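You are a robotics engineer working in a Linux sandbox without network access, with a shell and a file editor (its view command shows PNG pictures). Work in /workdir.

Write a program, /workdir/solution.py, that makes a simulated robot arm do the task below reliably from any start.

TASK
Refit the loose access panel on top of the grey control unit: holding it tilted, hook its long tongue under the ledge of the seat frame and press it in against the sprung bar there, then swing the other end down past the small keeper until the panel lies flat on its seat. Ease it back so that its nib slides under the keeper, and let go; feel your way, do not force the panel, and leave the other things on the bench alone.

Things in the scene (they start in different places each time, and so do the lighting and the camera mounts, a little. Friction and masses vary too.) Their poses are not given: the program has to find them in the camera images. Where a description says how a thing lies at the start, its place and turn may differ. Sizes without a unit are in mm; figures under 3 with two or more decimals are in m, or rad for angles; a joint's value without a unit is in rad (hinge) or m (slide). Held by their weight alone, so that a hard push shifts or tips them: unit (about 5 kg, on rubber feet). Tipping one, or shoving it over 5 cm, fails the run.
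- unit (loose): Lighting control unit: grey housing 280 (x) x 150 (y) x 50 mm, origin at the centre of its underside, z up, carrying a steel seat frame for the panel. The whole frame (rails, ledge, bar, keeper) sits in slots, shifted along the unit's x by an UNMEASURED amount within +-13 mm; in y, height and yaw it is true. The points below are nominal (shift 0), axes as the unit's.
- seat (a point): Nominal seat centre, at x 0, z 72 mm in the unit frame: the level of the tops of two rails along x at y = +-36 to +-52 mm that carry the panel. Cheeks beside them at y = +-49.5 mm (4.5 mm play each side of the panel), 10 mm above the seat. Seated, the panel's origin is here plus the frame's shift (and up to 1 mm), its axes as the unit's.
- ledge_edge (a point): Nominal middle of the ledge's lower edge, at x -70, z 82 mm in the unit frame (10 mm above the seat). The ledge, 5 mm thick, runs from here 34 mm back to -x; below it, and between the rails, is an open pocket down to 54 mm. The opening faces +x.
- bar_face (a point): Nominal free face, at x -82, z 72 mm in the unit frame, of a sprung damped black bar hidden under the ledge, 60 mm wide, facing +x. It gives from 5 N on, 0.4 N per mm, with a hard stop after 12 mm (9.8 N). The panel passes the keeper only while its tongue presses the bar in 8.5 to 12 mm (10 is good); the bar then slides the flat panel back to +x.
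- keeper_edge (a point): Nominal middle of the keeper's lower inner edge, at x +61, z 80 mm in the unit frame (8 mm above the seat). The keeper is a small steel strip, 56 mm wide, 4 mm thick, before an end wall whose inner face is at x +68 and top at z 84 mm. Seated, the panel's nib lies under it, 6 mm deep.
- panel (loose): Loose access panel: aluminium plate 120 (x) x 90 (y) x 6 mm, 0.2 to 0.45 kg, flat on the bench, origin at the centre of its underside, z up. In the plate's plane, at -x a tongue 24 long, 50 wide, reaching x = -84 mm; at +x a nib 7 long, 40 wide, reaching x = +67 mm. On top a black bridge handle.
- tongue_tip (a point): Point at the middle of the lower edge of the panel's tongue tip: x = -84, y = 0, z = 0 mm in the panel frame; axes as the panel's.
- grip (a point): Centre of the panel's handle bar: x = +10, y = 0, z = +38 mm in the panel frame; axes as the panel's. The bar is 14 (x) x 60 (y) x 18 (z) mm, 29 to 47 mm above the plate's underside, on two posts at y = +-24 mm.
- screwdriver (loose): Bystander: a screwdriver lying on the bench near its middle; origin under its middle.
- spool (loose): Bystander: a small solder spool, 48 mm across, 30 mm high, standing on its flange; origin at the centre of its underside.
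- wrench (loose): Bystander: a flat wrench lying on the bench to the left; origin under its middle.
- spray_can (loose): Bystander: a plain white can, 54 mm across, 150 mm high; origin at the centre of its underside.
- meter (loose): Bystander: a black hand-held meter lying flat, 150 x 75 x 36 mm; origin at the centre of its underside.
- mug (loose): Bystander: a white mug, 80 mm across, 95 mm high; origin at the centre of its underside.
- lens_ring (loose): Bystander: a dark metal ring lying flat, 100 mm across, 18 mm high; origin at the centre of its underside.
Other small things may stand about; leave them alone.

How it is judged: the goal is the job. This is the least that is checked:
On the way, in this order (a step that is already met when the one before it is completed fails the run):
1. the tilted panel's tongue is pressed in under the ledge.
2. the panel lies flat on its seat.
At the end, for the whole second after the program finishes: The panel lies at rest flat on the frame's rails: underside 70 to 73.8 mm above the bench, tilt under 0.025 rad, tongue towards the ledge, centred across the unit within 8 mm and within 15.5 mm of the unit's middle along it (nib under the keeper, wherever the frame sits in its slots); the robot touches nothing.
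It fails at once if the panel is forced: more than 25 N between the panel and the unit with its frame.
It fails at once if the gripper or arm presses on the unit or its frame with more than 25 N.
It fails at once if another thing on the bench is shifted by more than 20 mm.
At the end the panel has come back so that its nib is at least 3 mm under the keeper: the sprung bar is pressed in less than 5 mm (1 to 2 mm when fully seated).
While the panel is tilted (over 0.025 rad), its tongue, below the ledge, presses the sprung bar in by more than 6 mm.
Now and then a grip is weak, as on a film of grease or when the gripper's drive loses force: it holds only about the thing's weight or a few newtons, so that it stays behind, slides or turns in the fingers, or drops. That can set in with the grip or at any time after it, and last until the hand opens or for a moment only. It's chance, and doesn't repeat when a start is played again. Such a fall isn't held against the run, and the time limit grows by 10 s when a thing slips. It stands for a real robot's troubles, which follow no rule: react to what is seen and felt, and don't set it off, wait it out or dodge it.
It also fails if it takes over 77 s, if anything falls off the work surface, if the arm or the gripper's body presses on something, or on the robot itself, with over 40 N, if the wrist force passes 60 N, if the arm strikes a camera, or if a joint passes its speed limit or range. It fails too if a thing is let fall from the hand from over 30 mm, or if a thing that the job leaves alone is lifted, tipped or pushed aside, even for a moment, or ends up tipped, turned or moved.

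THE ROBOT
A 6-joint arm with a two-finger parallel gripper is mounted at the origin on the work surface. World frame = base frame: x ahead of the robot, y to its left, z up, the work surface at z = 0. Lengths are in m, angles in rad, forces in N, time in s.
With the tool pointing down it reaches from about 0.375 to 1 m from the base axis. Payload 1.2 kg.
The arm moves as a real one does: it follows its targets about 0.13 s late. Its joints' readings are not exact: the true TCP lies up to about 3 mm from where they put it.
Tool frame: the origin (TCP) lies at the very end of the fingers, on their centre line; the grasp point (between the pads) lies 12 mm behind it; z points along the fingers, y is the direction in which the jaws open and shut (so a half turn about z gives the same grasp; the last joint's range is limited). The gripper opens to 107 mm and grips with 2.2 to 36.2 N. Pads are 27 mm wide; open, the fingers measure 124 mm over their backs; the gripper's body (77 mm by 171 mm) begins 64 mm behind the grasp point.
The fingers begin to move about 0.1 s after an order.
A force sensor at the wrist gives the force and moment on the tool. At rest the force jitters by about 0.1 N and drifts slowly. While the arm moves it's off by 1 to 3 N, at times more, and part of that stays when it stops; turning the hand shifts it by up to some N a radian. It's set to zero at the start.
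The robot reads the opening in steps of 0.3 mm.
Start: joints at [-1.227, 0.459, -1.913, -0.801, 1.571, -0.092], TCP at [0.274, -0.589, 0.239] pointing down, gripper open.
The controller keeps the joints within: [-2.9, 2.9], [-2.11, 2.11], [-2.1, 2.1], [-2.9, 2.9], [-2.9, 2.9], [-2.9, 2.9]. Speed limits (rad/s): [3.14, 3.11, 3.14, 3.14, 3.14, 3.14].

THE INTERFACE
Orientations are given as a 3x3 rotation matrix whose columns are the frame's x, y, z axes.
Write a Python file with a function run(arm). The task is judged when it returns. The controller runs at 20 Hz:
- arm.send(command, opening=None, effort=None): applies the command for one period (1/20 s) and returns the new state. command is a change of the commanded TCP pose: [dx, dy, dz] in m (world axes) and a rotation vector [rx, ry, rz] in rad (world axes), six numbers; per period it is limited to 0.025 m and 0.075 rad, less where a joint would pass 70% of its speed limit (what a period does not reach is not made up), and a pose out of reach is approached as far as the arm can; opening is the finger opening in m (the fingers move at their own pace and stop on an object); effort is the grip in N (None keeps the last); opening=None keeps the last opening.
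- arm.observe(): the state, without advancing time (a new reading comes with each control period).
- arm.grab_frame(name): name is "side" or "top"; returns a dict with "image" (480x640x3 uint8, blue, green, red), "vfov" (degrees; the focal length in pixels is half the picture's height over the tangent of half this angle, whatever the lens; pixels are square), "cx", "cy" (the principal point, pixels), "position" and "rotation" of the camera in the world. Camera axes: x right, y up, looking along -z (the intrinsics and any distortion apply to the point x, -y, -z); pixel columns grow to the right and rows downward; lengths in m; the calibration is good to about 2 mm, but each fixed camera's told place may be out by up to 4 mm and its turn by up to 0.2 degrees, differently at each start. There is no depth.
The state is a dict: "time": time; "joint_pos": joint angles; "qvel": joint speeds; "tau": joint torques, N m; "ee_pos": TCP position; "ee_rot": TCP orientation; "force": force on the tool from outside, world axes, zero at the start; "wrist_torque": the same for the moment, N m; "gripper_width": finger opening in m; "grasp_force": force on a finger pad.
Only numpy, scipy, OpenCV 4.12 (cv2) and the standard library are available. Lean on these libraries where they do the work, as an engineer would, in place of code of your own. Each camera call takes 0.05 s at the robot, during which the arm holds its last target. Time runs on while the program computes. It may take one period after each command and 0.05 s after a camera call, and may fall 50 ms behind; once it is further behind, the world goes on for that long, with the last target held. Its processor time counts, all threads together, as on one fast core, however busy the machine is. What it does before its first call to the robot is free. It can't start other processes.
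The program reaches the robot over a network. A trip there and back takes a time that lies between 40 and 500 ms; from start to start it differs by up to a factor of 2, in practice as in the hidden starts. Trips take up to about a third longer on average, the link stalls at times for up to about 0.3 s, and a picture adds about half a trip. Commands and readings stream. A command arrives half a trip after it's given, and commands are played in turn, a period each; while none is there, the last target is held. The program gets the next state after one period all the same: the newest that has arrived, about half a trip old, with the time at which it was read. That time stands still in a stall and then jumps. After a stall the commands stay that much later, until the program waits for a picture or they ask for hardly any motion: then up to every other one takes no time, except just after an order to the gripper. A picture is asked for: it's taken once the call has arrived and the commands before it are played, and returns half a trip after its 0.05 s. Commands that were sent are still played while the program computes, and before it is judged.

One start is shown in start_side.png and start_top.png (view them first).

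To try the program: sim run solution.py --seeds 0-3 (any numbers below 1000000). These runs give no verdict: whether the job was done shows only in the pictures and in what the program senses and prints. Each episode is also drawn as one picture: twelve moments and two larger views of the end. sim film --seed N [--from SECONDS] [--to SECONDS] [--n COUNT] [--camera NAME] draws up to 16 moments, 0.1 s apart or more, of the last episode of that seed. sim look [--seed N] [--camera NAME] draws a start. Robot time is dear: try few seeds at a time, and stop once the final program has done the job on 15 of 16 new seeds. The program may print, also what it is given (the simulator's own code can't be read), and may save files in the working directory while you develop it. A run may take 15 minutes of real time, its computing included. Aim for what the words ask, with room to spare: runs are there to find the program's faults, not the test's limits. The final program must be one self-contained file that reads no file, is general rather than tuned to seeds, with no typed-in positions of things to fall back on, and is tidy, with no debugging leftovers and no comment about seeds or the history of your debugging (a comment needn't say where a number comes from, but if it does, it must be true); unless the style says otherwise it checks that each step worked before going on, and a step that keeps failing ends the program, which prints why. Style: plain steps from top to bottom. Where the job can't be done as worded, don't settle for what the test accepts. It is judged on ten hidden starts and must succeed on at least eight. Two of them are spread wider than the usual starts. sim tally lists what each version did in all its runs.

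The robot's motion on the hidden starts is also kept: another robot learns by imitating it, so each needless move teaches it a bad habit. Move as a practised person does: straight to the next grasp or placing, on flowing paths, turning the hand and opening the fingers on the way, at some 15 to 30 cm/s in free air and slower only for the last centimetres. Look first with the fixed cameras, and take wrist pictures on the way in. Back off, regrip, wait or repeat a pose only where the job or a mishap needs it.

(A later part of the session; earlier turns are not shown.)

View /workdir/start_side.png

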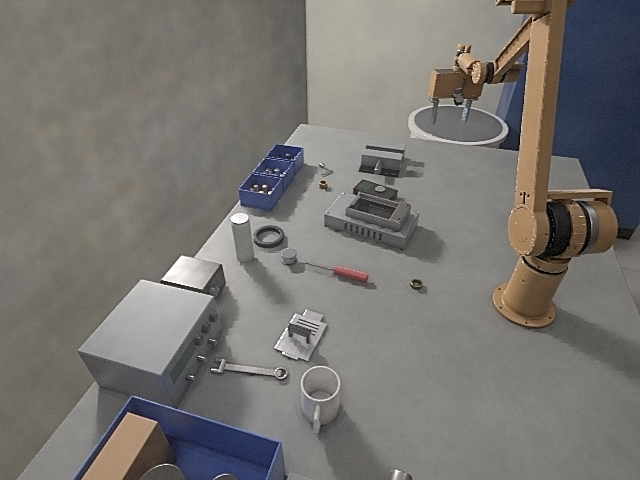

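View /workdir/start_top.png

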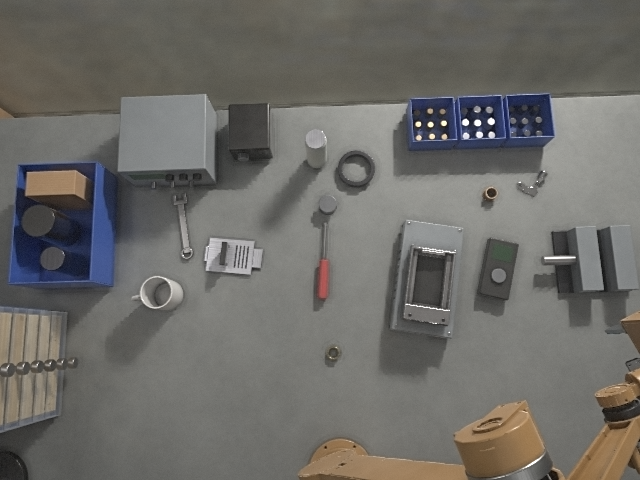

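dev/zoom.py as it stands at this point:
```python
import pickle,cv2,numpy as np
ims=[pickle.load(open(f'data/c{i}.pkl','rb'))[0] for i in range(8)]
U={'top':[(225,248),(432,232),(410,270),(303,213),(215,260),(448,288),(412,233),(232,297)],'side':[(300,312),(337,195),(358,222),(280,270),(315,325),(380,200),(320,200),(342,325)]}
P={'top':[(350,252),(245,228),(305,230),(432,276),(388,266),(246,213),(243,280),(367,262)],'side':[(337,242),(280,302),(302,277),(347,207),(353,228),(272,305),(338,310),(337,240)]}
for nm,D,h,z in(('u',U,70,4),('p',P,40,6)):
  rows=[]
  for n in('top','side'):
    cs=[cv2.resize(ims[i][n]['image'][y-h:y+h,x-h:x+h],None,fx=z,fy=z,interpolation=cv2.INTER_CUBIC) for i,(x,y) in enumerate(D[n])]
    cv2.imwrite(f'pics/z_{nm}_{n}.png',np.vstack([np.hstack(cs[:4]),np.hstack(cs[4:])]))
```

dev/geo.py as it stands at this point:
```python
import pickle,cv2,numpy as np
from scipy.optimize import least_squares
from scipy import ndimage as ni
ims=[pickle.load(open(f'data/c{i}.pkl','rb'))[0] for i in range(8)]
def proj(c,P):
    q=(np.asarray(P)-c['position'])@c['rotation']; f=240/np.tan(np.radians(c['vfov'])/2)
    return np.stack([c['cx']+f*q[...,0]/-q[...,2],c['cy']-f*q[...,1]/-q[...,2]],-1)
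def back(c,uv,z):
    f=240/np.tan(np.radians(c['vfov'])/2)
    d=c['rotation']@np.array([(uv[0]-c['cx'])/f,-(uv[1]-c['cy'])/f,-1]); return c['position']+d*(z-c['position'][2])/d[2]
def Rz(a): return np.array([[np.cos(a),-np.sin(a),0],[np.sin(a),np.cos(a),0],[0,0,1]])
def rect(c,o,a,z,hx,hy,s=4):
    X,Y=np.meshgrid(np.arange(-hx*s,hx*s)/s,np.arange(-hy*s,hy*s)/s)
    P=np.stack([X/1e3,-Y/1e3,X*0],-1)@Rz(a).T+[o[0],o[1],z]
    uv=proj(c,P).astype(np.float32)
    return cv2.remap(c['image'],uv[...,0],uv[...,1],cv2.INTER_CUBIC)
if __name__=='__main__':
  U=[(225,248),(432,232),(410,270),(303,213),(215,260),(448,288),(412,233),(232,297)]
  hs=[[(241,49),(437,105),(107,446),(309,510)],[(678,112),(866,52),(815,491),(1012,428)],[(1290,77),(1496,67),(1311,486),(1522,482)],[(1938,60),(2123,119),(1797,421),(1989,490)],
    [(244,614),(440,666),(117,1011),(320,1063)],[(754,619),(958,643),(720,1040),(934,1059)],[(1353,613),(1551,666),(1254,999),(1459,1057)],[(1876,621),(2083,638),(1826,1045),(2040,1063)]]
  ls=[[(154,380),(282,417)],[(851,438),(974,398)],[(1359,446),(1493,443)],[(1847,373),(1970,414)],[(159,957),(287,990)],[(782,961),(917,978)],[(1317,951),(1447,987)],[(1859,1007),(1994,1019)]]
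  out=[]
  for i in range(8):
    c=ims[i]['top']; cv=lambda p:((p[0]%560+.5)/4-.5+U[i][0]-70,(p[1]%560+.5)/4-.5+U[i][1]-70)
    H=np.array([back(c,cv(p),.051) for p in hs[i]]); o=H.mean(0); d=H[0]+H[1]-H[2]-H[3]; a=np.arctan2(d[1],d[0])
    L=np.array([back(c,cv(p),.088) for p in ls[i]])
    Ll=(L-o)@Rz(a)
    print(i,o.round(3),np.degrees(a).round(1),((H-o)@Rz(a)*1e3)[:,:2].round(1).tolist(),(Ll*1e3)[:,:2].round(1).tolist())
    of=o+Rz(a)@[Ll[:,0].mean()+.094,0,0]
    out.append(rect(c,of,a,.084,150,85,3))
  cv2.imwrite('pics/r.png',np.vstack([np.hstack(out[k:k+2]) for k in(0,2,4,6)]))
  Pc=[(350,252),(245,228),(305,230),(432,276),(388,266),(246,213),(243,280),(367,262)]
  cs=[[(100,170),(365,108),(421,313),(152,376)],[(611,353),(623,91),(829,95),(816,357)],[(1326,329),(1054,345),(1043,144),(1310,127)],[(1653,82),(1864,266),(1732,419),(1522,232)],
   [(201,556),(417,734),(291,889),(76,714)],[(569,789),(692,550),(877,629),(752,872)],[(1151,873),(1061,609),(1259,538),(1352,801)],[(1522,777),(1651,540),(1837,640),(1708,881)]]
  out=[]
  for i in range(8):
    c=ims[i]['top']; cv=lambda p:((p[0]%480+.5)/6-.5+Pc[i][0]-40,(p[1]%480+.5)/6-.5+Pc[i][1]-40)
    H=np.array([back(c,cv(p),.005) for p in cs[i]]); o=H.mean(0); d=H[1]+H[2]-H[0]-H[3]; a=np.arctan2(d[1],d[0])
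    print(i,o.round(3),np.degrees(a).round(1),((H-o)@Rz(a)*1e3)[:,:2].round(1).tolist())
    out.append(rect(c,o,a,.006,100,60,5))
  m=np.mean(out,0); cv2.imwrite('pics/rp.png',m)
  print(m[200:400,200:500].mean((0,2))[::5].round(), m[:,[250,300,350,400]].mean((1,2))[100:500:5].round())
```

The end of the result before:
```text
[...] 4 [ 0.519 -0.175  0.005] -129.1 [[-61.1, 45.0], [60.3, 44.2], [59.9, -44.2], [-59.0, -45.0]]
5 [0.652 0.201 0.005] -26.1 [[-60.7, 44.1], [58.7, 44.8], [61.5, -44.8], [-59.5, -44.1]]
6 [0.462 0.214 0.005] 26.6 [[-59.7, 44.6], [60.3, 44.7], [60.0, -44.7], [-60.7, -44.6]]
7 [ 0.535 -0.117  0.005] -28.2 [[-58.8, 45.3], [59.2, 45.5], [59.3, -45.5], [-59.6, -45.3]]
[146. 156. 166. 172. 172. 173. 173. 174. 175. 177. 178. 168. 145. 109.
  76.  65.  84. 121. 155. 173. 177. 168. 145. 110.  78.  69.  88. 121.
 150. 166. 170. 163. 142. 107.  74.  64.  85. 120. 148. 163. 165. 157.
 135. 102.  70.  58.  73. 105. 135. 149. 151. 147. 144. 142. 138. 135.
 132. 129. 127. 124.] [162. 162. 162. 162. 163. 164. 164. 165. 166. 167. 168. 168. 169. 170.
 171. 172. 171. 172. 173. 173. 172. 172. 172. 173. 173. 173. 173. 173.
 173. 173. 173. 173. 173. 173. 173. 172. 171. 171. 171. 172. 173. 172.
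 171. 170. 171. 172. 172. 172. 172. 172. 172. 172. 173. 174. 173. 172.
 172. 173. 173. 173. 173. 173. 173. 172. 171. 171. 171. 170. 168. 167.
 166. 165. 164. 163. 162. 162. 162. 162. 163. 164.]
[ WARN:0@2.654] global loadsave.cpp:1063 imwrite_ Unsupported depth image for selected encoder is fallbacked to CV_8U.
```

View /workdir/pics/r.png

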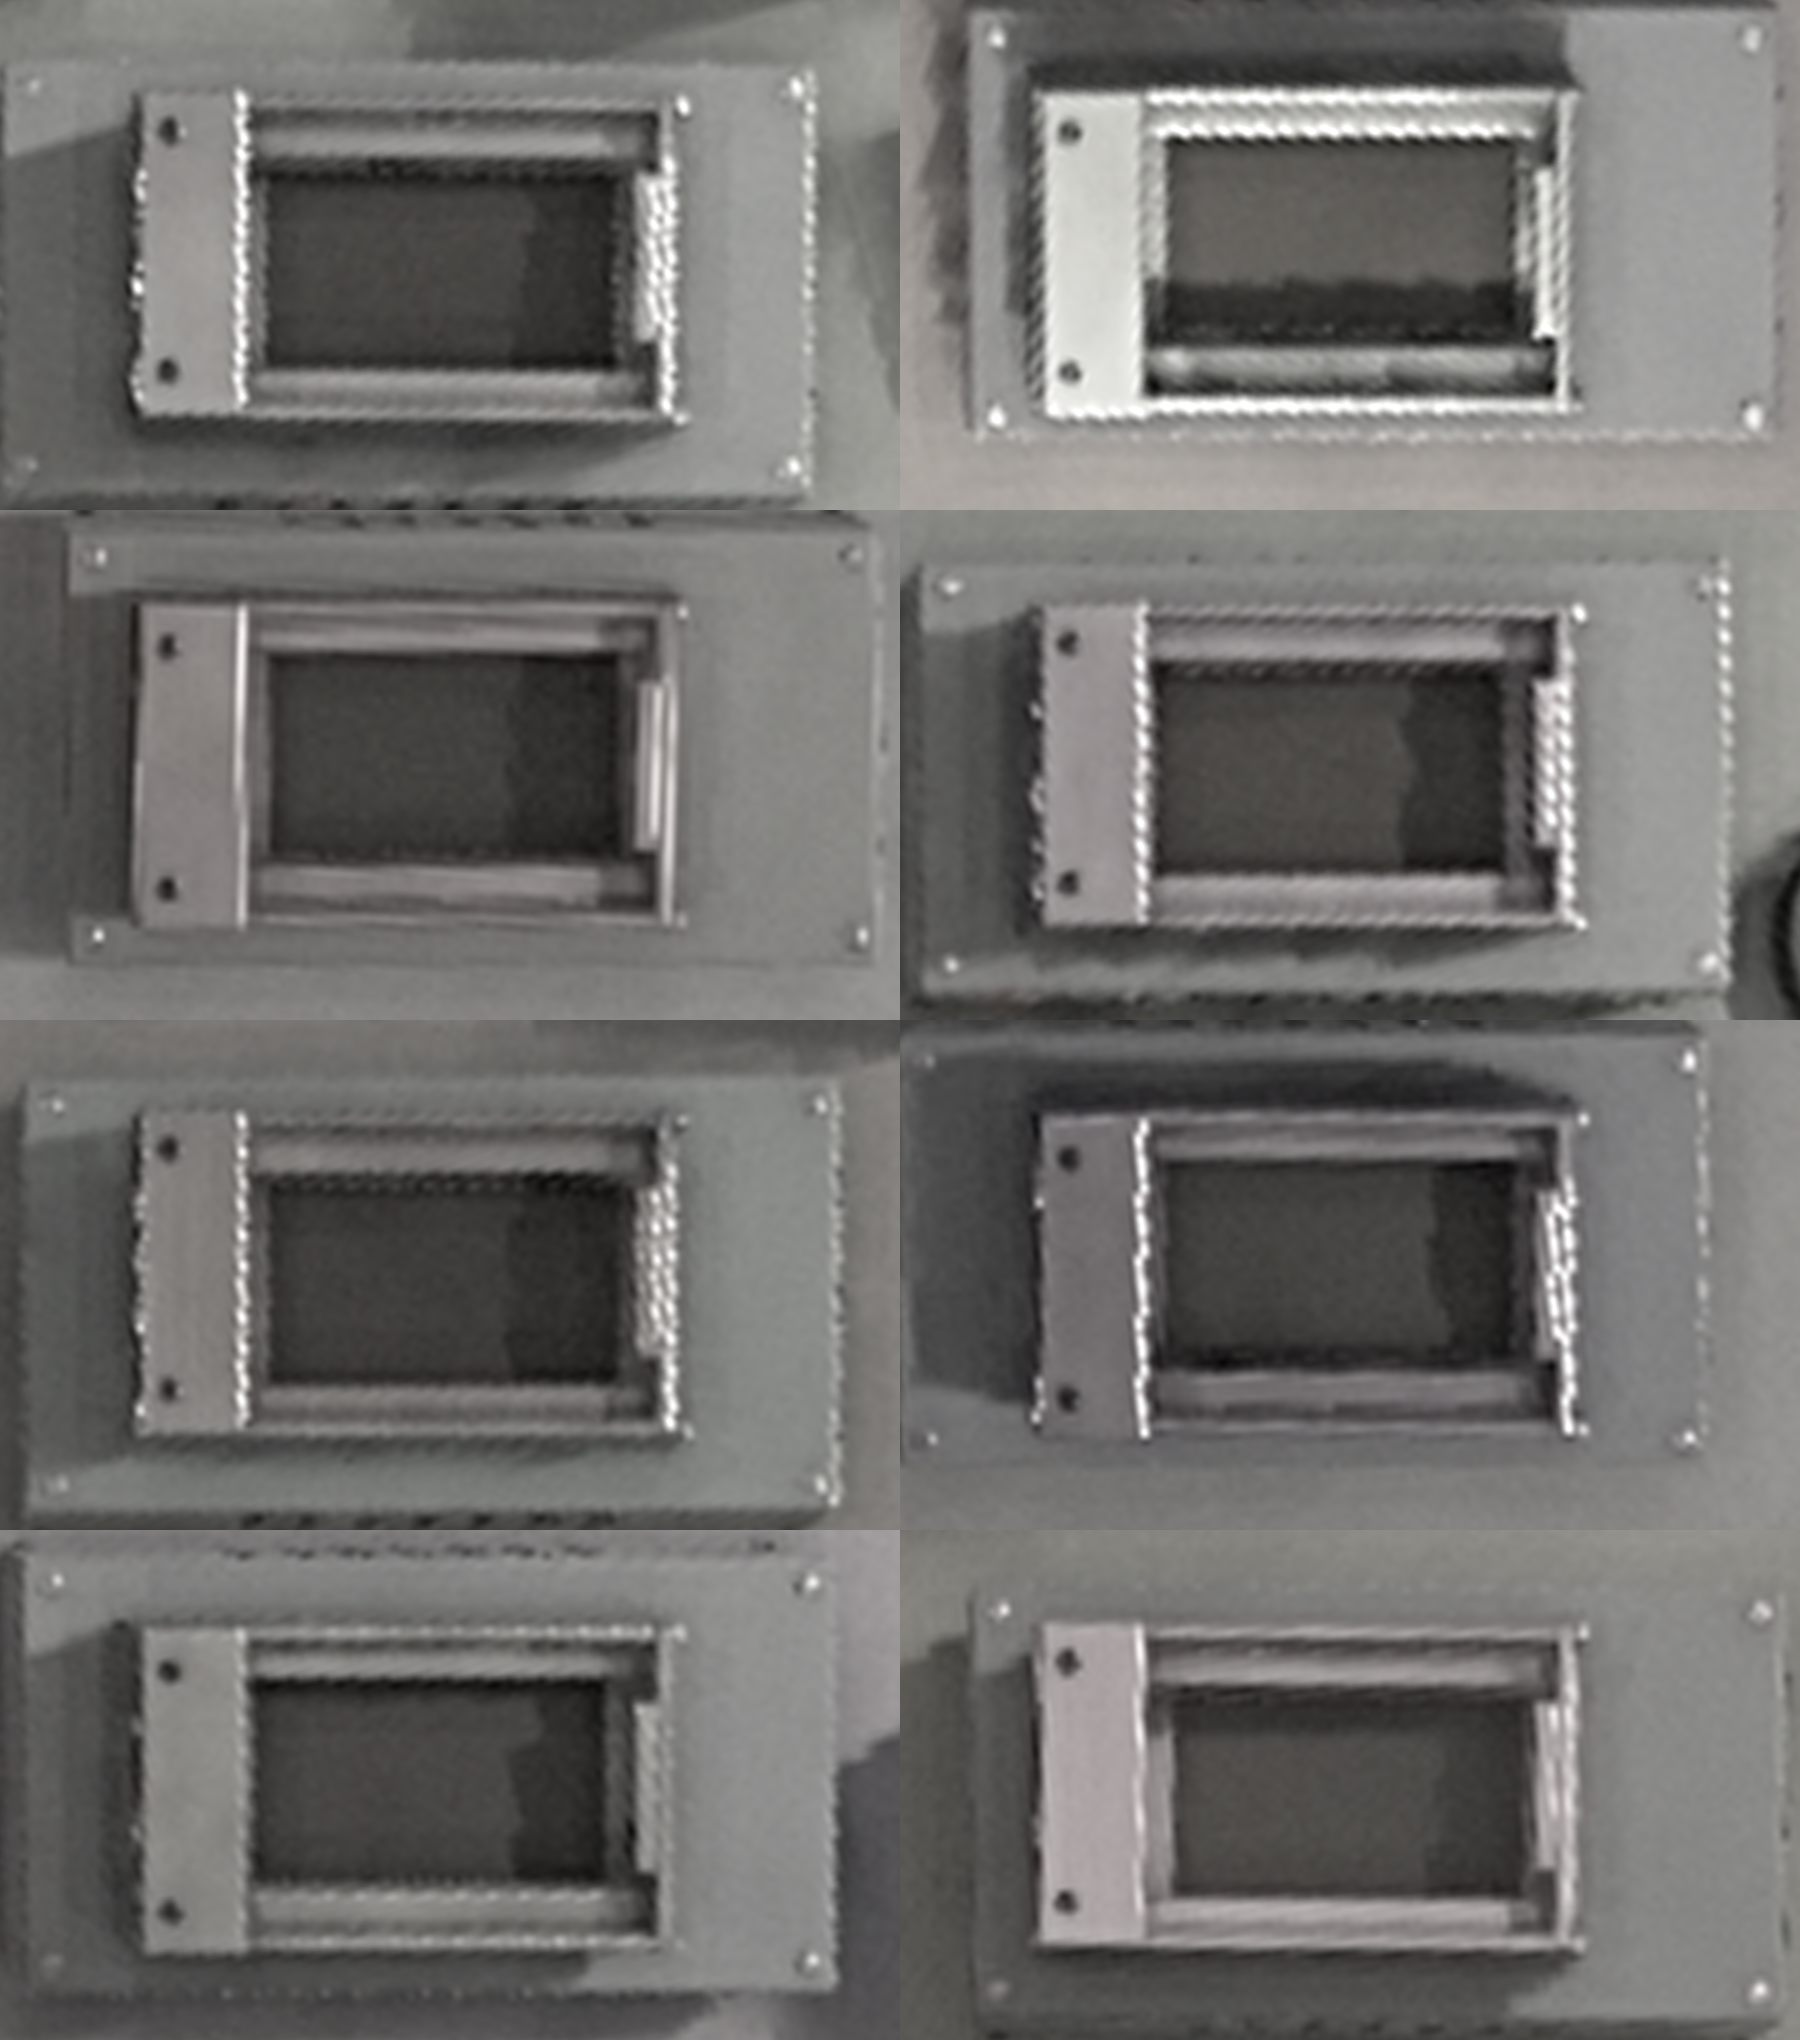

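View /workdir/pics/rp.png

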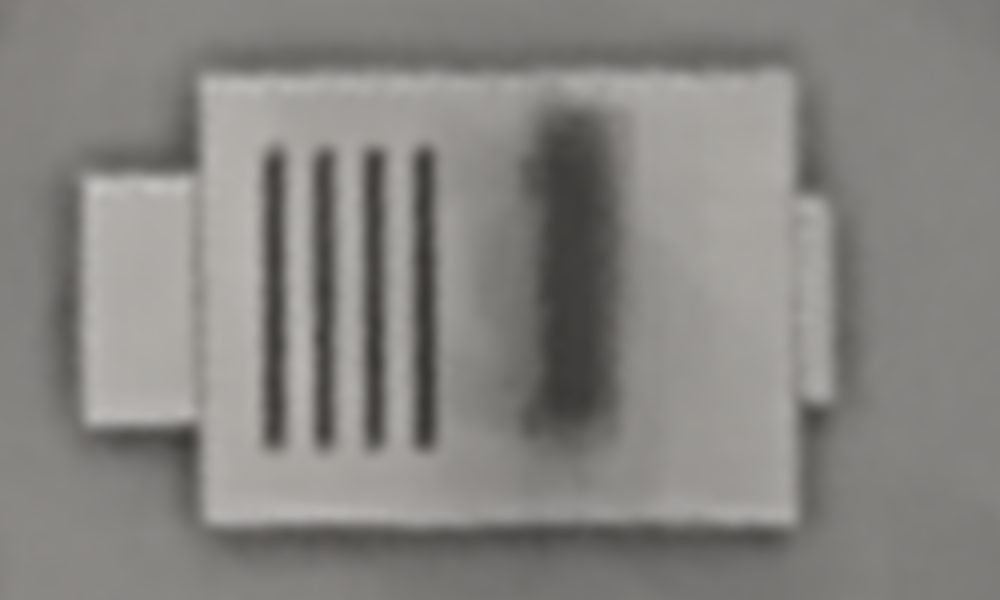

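```bash
cd /workdir; cat > dev/vis.py <<'E'
import cv2
import numpy as np
from scipy import ndimage, optimize
from scipy.spatial.transform import Rotation

MM = 1e-3


def turn(x=0.0, y=0.0, z=0.0):
    """Rotation matrix: roll x, then pitch y, then yaw z."""
    return Rotation.from_euler("xyz", [x, y, z]).as_matrix()


class Picture:
    """A camera frame whose log brightness can be sampled at world points."""

    def __init__(self, frame):
        self.position, self.rotation = frame["position"], frame["rotation"]
        self.centre = np.array([frame["cx"], frame["cy"]])
        self.focal = frame["image"].shape[0] / 2 / np.tan(np.radians(frame["vfov"]) / 2)
        self.image = frame["image"]
        grey = np.log(cv2.cvtColor(frame["image"], cv2.COLOR_BGR2GRAY).astype(np.float32) + 20)
        self.fine = cv2.resize(cv2.GaussianBlur(grey, (0, 0), 0.5), None, fx=3, fy=3, interpolation=cv2.INTER_CUBIC)

    def project(self, points):
        q = (points - self.position) @ self.rotation
        return self.centre + self.focal * q[..., :2] / q[..., 2:] * [-1, 1]

    def sample(self, points):
        uv = 3 * self.project(points) + 1
        return ndimage.map_coordinates(self.fine, [uv[..., 1], uv[..., 0]], order=1, mode="nearest")


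def line(a, b, n):
    return np.linspace(a, b, n)


class Marks:
    """Pairs of model points (mm), the first darker than the second, in groups that share a weight."""
    def __init__(self, groups):
        self.dark = np.concatenate([np.broadcast_arrays(g[0], g[1])[0] for g in groups]) * MM
        self.light = np.concatenate([np.broadcast_arrays(g[0], g[1])[1] for g in groups]) * MM
        self.weight = np.concatenate([np.full(len(np.broadcast_arrays(g[0], g[1])[0]), g[2] / len(np.broadcast_arrays(g[0], g[1])[0])) for g in groups])

    def score(self, picture, origin, axes):
        origin = np.asarray(origin)[..., None, :]
        step = picture.sample(self.light @ axes.T + origin) - picture.sample(self.dark @ axes.T + origin)
        return np.tanh(step / 0.5) @ self.weight


def edge(a, b, to_light, weight, n=12):
    p = line(a, b, n)
    return p - to_light, p + to_light, weight


def spot(centre, radius, weight):
    t = np.arange(8) * np.pi / 4
    return np.array(centre, float), centre + radius * np.c_[np.cos(t), np.sin(t), 0 * t], weight


X, Y, Z = np.eye(3)
SLOT_X = (-45, -35, -25, -15)
SLOTS = [(line((x, -27, 6), (x, 27, 6), 14), line((x + d, -27, 6), (x + d, 27, 6), 14), 0.5) for x in SLOT_X for d in (-5, 5)] \
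    + [edge((-45, s * 30, 6), (-15, s * 30, 6), 2.5 * s * Y, 1, 4) for s in (-1, 1)]
OUTLINE = [e for s in (-1, 1) for e in (
    edge((-57, s * 45, 5), (57, s * 45, 5), -2 * s * Y, 1.5, 24), edge((-82, s * 25, 5), (-64, s * 25, 5), -2 * s * Y, .3, 4),
    edge((-60, s * 29, 5), (-60, s * 43, 5), 2 * X, .3, 4), edge((60, s * 24, 5), (60, s * 43, 5), -2 * X, .3, 4))] + [edge((-84, -22, 5), (-84, 22, 5), 2 * X, .6)]
HANDLE = [(line((10, -26, 40), (10, 26, 40), 10), line((x, -26, 6), (x, 26, 6), 10), 0.7) for x in (-70, 48)]
PANEL = Marks(SLOTS + OUTLINE + HANDLE)
FRAME = Marks([spot((-95, s * 40, 88), 7, 1.5) for s in (-1, 1)]
              + [edge((-55, s * 35.5, 72), (50, s * 35.5, 72), 3 * s * Y, 1, 20) for s in (-1, 1)]
              + [(line((-50, -25, 60), (-50, 25, 60), 8), line((-82, -25, 87), (-82, 25, 87), 8), 1)])
HOUSING = Marks([spot((x, y, 51), 7, -0.7) for x in (-130, 130) for y in (-65, 65)])


def climb(score, start, steps):
    """Local maximum of score near start."""
    simplex = np.vstack([np.zeros(len(steps)), np.eye(len(steps))])
    best = optimize.minimize(lambda u: -score(start + u * steps), simplex[0], method="Nelder-Mead",
                             options=dict(initial_simplex=simplex, xatol=0.04, fatol=0.01))
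    return -best.fun, start + best.x * steps


def candidates(picture, marks, height, yaws, count):
    """Best (x, y, yaw) of marks drawn as a template over the bench rectified at the given height."""
    cell, half = 2.5 * MM, 44
    xs, ys = np.arange(0.15, 1.0, cell), np.arange(-0.65, 0.65, cell)
    plan = picture.sample(np.stack(np.broadcast_arrays(xs[:, None], ys, height), -1))
    best, best_yaw = np.full(plan.shape, -np.inf, np.float32), np.zeros(plan.shape)
    for yaw in yaws:
        kernel = np.zeros((2 * half + 1,) * 2, np.float32)
        for points, sign in ((marks.dark, -1), (marks.light, 1)):
            ij = np.round(points @ turn(z=yaw).T / cell).astype(int) + half
            np.add.at(kernel, (ij[:, 0], ij[:, 1]), sign * marks.weight)
        response = cv2.filter2D(plan, -1, kernel)
        best_yaw[response > best] = yaw
        best = np.maximum(best, response)
    peaks = np.argwhere(best == cv2.dilate(best, np.ones((7, 7))))
    peaks = peaks[np.argsort(-best[tuple(peaks.T)])[:count]]
    return [np.array([xs[i], ys[j], best_yaw[i, j]]) for i, j in peaks]


def find_panel(top):
    fits = [climb(lambda p: PANEL.score(top, (p[0], p[1], 0), turn(z=p[2])), c, [1.5 * MM, 1.5 * MM, 0.04])
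            for c in candidates(top, Marks(SLOTS + OUTLINE), 6 * MM, np.radians(np.arange(-180, 180, 5)), 5)]
    fits.sort(key=lambda f: -f[0])
    return fits


def find_frame(top):
    fits = [climb(lambda p: FRAME.score(top, (p[0], p[1], 0), turn(z=p[2])), c, [2 * MM, 2 * MM, 0.03])
            for c in candidates(top, FRAME, 82 * MM, np.radians(np.arange(-180, 180, 4)), 5)]
    fits.sort(key=lambda f: -f[0])
    p = fits[0][1]
    def whole(p):
        o, R = np.array([p[0], p[1], 0]), turn(z=p[2])
        return FRAME.score(top, o, R) + HOUSING.score(top, o - p[3] * R[:, 0], R)
    start = max((np.r_[p, s] for s in np.arange(-14, 15, 2) * MM), key=whole)
    return fits, climb(whole, start, [MM, MM, 0.01, MM])
E
cat > dev/tv.py <<'E'
import pickle,sys,time,glob; sys.path.insert(0,'dev')
from vis import *
np.set_printoptions(precision=4,suppress=True)
for i in range(8):
  for fr in pickle.load(open(f'data/c{i}.pkl','rb')):
    t=time.process_time(); top=Picture(fr['top']); f=find_panel(top); t1=time.process_time(); g,h=find_frame(top)
    print(i,'P',[round(a[0],1) for a in f],f[0][1][:2],np.degrees(f[0][1][2]).round(1),'U',[round(a[0],1) for a in g],g[0][1][:2],np.degrees(g[0][1][2]).round(1),round(h[0],1),h[1][[0,1,3]],np.degrees(h[1][2]).round(1),round(t1-t,2),round(time.process_time()-t1,2))
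E
python3 dev/tv.py | sed 's/np.float64//g'
```

```text
0 P [(10.1), (6.2), (4.4), (3.9), (3.6)] [ 0.551  -0.0783] -76.6 U [(5.5), (3.5), (3.4), (2.9), (2.7)] [0.567  0.2428] -17.2 6.7 [0.5671 0.2437 0.0084] -16.5 0.91 0.9
0 P [(10.1), (6.2), (4.4), (3.9), (3.6)] [ 0.551  -0.0783] -76.6 U [(5.5), (3.5), (3.4), (3.0), (2.6)] [0.5666 0.2427] -16.9 6.7 [0.5671 0.2436 0.0084] -16.5 0.72 0.87
1 P [(11.0), (7.2), (6.2), (5.1), (4.1)] [0.6296 0.2167] -3.8 U [(5.5), (3.6), (1.0), (0.9), (0.8)] [ 0.5789 -0.2685] 15.1 7.0 [ 0.5789 -0.2689 -0.0105] 15.3 0.72 0.89
1 P [(11.0), (7.2), (6.2), (5.1), (4.1)] [0.6296 0.2167] -3.9 U [(5.4), (3.6), (1.2), (0.9), (0.9)] [ 0.5788 -0.2686] 15.0 7.0 [ 0.5789 -0.2689 -0.0105] 15.3 0.75 0.92
2 P [(9.1), (6.0), (4.7), (4.4), (3.5)] [0.5899 0.0811] 95.0 U [(5.4), (3.3), (2.9), (2.7), (2.5)] [ 0.4746 -0.196 ] 3.0 6.7 [ 0.4745 -0.1958 -0.013 ] 2.9 0.69 0.86
2 P [(9.0), (6.0), (4.7), (4.4), (1.5)] [0.5899 0.0811] 94.9 U [(5.4), (3.2), (3.1), (3.0), (2.3)] [ 0.4746 -0.1961] 3.0 6.7 [ 0.4745 -0.1958 -0.0129] 2.9 0.67 0.96
3 P [(8.8), (4.8), (3.9), (3.2), (2.4)] [ 0.5127 -0.2786] -127.6 U [(5.4), (3.2), (3.2), (2.7), (2.1)] [0.6498 0.0737] -14.9 6.9 [ 0.6495  0.074  -0.0019] -14.6 0.84 1.44
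3 P [(8.8), (4.8), (3.9), (3.1), (2.4)] [ 0.5127 -0.2786] -127.6 U [(5.4), (3.3), (2.9), (2.7), (2.1)] [0.6498 0.0737] -14.9 6.8 [ 0.6496  0.0739 -0.0019] -14.6 1.22 1.54
4 P [(8.9), (4.8), (3.7), (2.7), (2.6)] [ 0.5192 -0.1741] -128.4 U [(5.4), (4.2), (2.9), (2.6), (2.5)] [0.525  0.2704] -14.1 6.6 [0.525  0.2699 0.0007] -14.1 1.25 1.43
4 P [(8.9), (4.8), (3.7), (2.7), (2.5)] [ 0.5192 -0.1742] -128.4 U [(5.4), (4.3), (2.9), (2.6), (2.6)] [0.525  0.2703] -14.1 6.6 [0.525  0.2698 0.0007] -14.1 1.21 1.57
5 P [(9.0), (4.5), (3.8), (3.3), (3.1)] [0.6522 0.2016] -26.1 U [(3.4), (3.2), (3.0), (3.0), (2.9)] [ 0.8923 -0.415 ] -82.4 3.7 [ 0.8923 -0.4149 -0.007 ] -82.4 1.19 1.44
5 P [(9.0), (4.7), (3.9), (3.4), (3.3)] [0.6522 0.2017] -26.2 U [(3.6), (3.4), (3.3), (2.8), (2.7)] [ 0.9078 -0.54  ] -72.5 3.9 [ 0.9077 -0.5401  0.002 ] -72.7 1.19 1.48
6 P [(9.8), (4.6), (4.1), (3.2), (2.7)] [0.4633 0.2139] 26.2 U [(5.4), (3.6), (2.9), (2.8), (2.7)] [ 0.6173 -0.2   ] -9.1 6.6 [ 0.6175 -0.1996 -0.0034] -9.4 1.34 1.65
6 P [(9.8), (4.6), (4.1), (3.2), (2.6)] [0.4633 0.2139] 26.2 U [(5.4), (3.6), (2.8), (2.8), (2.8)] [ 0.6174 -0.2001] -9.1 6.6 [ 0.6176 -0.1996 -0.0034] -9.4 1.24 1.55
7 P [(9.2), (4.6), (3.8), (3.0), (3.0)] [ 0.5352 -0.1165] -27.5 U [(5.5), (3.8), (3.2), (2.9), (2.7)] [0.4234 0.2221] -4.7 7.1 [ 0.4236  0.2229 -0.0112] -4.1 1.21 1.46
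7 P [(9.2), (4.6), (3.8), (3.0), (2.2)] [ 0.5352 -0.1166] -27.5 U [(5.5), (3.7), (3.2), (2.9), (2.6)] [0.4235 0.2222] -4.6 7.1 [ 0.4232  0.2229 -0.0117] -4.1 1.24 1.42
```

```bash
cd /workdir; python3 - <<'E'
s=open('dev/vis.py').read()
s=s[:s.index('def candidates')]+'''def candidates(picture, marks, middle, cell, blur, count):
    """Likely poses (x, y, yaw) of marks that look alike after a half turn about the model point middle."""
    xs, ys = np.arange(0.2, 1.0, cell), np.arange(-0.6, 0.6, cell)
    plan = picture.sample(np.stack(np.broadcast_arrays(xs[:, None], ys, middle[2]), -1))
    plan = np.tanh((plan - cv2.GaussianBlur(plan, (0, 0), blur / cell)) / 0.15)
    points, weights = np.r_[marks.dark, marks.light] - middle, np.r_[-marks.weight, marks.weight]
    half = int(np.linalg.norm(points, axis=1).max() / cell) + 1
    yaws = np.radians(np.arange(0, 180, 6))
    responses = []
    for yaw in yaws:
        kernel = np.zeros((2 * half + 1,) * 2, np.float32)
        i, j, _ = np.round(points @ turn(z=yaw).T / cell).astype(int).T + half
        np.add.at(kernel, (i, j), weights)
        responses.append(cv2.filter2D(plan, -1, kernel))
    responses = np.array(responses)
    best = responses.max(0)
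    peaks = np.argwhere(best == cv2.dilate(best, np.ones((7, 7))))
    for i, j in peaks[np.argsort(-best[tuple(peaks.T)])[:count]]:
        for yaw in yaws[responses[:, i, j].argmax()] - np.array([0, np.pi]):
            yield np.r_[(xs[i], ys[j]) - (turn(z=yaw) @ middle)[:2], yaw]


def best_fit(picture, marks, starts, along):
    """(score, (x, y, yaw)) of marks standing on the bench, searched around each start."""
    tries = []
    shifts = np.stack(np.meshgrid(along, (-2.5, 0, 2.5), 0), -1).reshape(-1, 3) * MM
    for x, y, yaw in starts:
        for a in yaw + np.array([-0.04, 0, 0.04]):
            origins = (x, y, 0) + shifts @ turn(z=a).T
            scores = marks.score(picture, origins, turn(z=a))
            tries.append((scores.max(), np.r_[origins[scores.argmax(), :2], a]))
    tries.sort(key=lambda t: -t[0])
    fits = [climb(lambda p: marks.score(picture, (p[0], p[1], 0), turn(z=p[2])), t[1], [1.5 * MM, 1.5 * MM, 0.03])
            for t in tries[:3]]
    return max(fits, key=lambda f: f[0])


POCKET = Marks([edge((-50, s * 34, 72), (50, s * 34, 72), 9 * s * Y, 1, 20) for s in (-1, 1)]
               + [edge((s * 62, -25, 72), (s * 62, 25, 72), 12 * s * X, 0.5) for s in (-1, 1)])


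def find_panel(top):
    starts = candidates(top, Marks(SLOTS), np.array([-30, 0, 6]) * MM, 2.5 * MM, 6 * MM, 4)
    return best_fit(top, PANEL, starts, (-10, -2, 0, 2, 10))


def find_frame(top):
    starts = candidates(top, POCKET, np.array([0, 0, 72]) * MM, 5 * MM, 40 * MM, 8)
    sc, p = best_fit(top, FRAME, starts, np.arange(-18, 19, 3))
    def whole(p):
        o, R = np.array([p[0], p[1], 0]), turn(z=p[2])
        return FRAME.score(top, o, R) + HOUSING.score(top, o - p[3] * R[:, 0], R)
    start = max((np.r_[p, s] for s in np.arange(-14, 15, 2) * MM), key=whole)
    return sc, climb(whole, start, [MM, MM, 0.01, MM])
'''
open('dev/vis.py','w').write(s)
E
cat > dev/tv.py <<'E'
import pickle,sys,time,glob; sys.path.insert(0,'dev')
from vis import *
cv2.setNumThreads(0)
np.set_printoptions(precision=4,suppress=True)
outs=[];outp=[]
for i in range(8):
  for fr in pickle.load(open(f'data/c{i}.pkl','rb'))[:1]:
    t=time.process_time(); top=Picture(fr['top']); f=find_panel(top); t1=time.process_time(); g,h=find_frame(top)
    print(i,'P',round(f[0],1),f[1][:2],np.degrees(f[1][2]).round(1),'U',round(g,1),round(h[0],1),h[1][[0,1,3]],np.degrees(h[1][2]).round(1),round(t1-t,2),round(time.process_time()-t1,2))
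    side=Picture(fr['side']); p=h[1]; R=turn(z=p[2]); o=np.r_[p[:2],0]
    d=np.stack(np.meshgrid(np.arange(-15,15.1,.5),np.arange(-20,20.1,.5),0),-1).reshape(-1,3)*MM
    s=FRAME.score(side,o+d,R)+HOUSING.score(side,o+d-p[3]*R[:,0],R); du=d[s.argmax()]
    q=f[1]; Rp=turn(z=q[2]); op=np.r_[q[:2],0]; s2=Marks(SLOTS+HANDLE).score(side,op+d,Rp)
    print('    side du',du[:2]*1e3,s.max().round(1),'dp',d[s2.argmax()][:2]*1e3,s2.max().round(1))
    A,B=np.meshgrid(np.arange(-150,150,1/3),np.arange(70,-10,-1/3))
    outs.append(side.sample(np.stack([A,0*A+75,B],-1)*MM@R.T+o+du-p[3]*R[:,0]))
im=np.vstack([np.hstack(outs[k:k+2]) for k in (0,2,4,6)]); cv2.imwrite('pics/r.png',np.clip((np.exp(im)-20)*1.4,0,255).astype(np.uint8))
E
python3 dev/tv.py | sed 's/np.float64//g'
```

View /workdir/pics/r.png

```text
0 P 10.1 [ 0.551  -0.0783] -76.6 U 5.5 6.7 [0.5671 0.2437 0.0084] -16.5 0.52 0.22
    side du [-5.5  0.5] 6.3 dp [-7.  3.] 3.9
1 P 11.0 [0.6296 0.2167] -3.9 U 5.5 7.0 [ 0.5789 -0.269  -0.0106] 15.3 0.63 0.22
    side du [ 1.  -6.5] 5.4 dp [ 2.  -5.5] 6.6
2 P 9.1 [0.5899 0.0811] 95.0 U 5.4 6.7 [ 0.4745 -0.1958 -0.013 ] 2.9 0.6 0.22
    side du [ 0. -1.] 4.8 dp [ 6. 14.] 3.0
3 P 8.8 [ 0.5127 -0.2786] -127.6 U 5.4 6.9 [ 0.6495  0.074  -0.0019] -14.5 0.66 0.25
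    side du [3.  6.5] 6.1 dp [  7.5 -10. ] 1.9
4 P 8.9 [ 0.5192 -0.1741] -128.4 U 5.4 6.6 [0.525  0.2699 0.0007] -14.1 0.63 0.24
    side du [0.5 5.5] 6.6 dp [ 4.5 14. ] 2.4
5 P 9.0 [0.6523 0.2017] -26.1 U 5.3 6.9 [ 0.4525 -0.3075  0.0093] -7.5 0.62 0.23
    side du [2.  1.5] 5.1 dp [0.5 0.5] 6.5
6 P 9.8 [0.4633 0.2139] 26.3 U 5.4 6.6 [ 0.6176 -0.1996 -0.0034] -9.4 0.67 0.24
    side du [3.5 1.5] 4.8 dp [2.5 2.5] 6.4
7 P 9.2 [ 0.5352 -0.1165] -27.5 U 5.5 7.1 [ 0.4236  0.2229 -0.0113] -4.1 0.61 0.21
    side du [2. 4.] 7.0 dp [1.  1.5] 5.3
```

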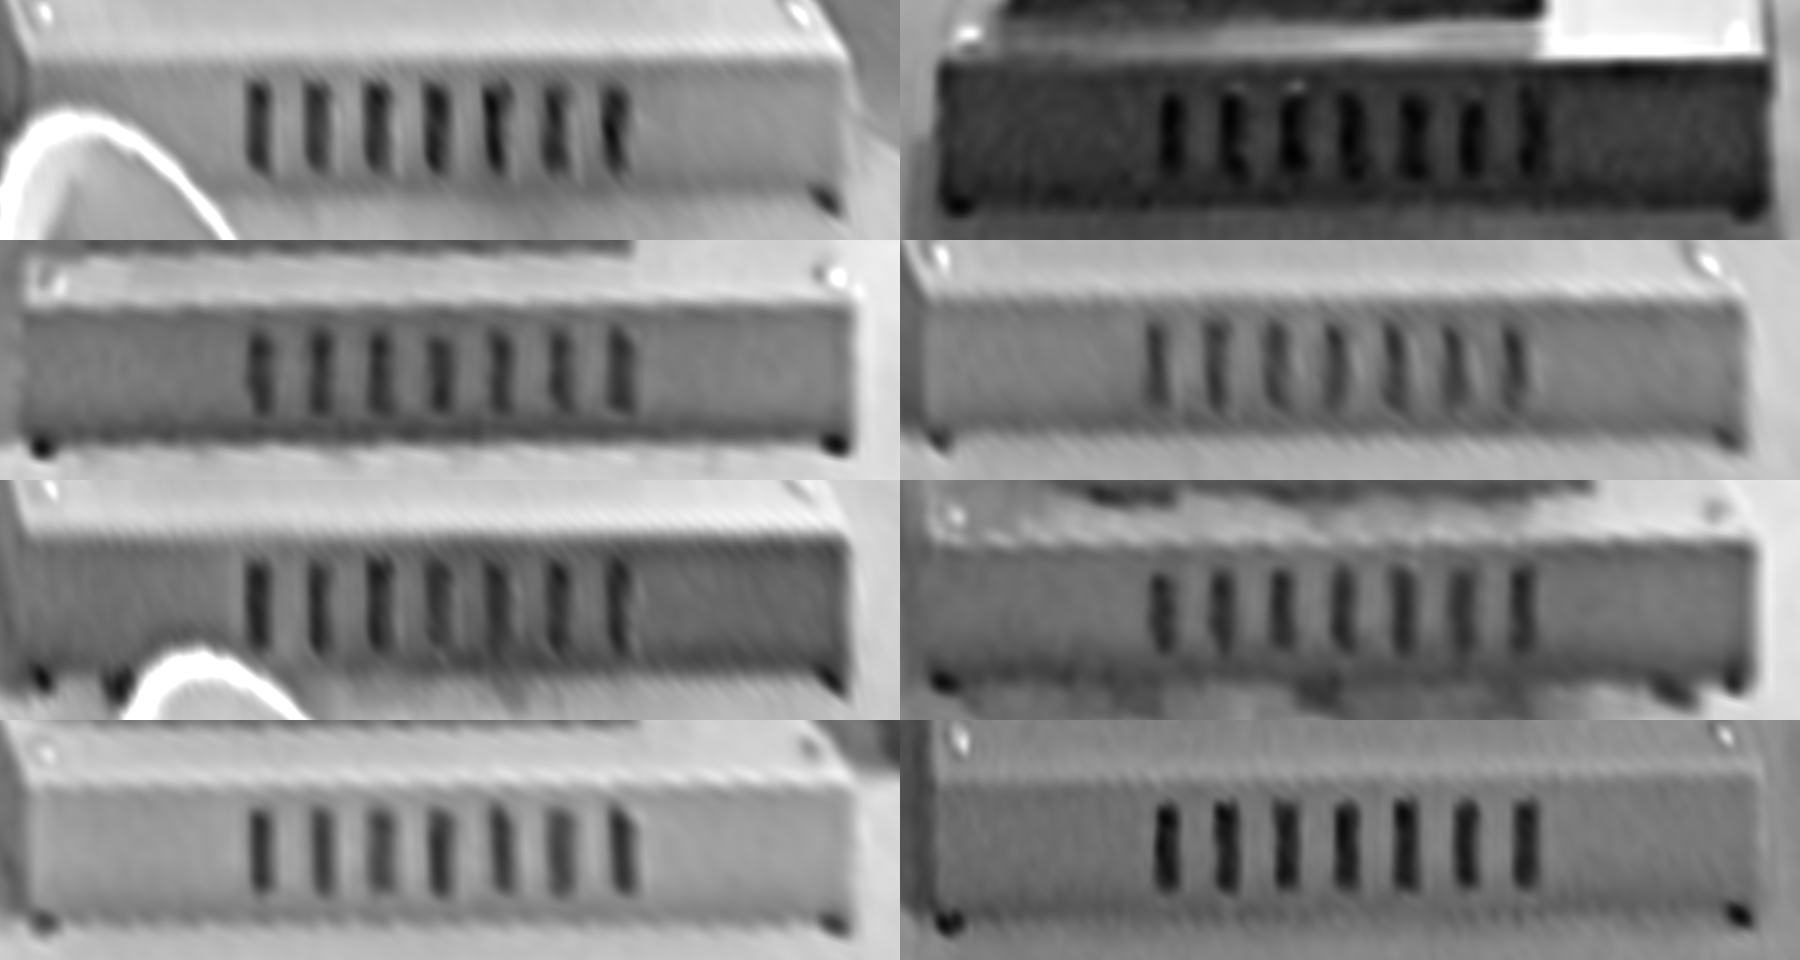

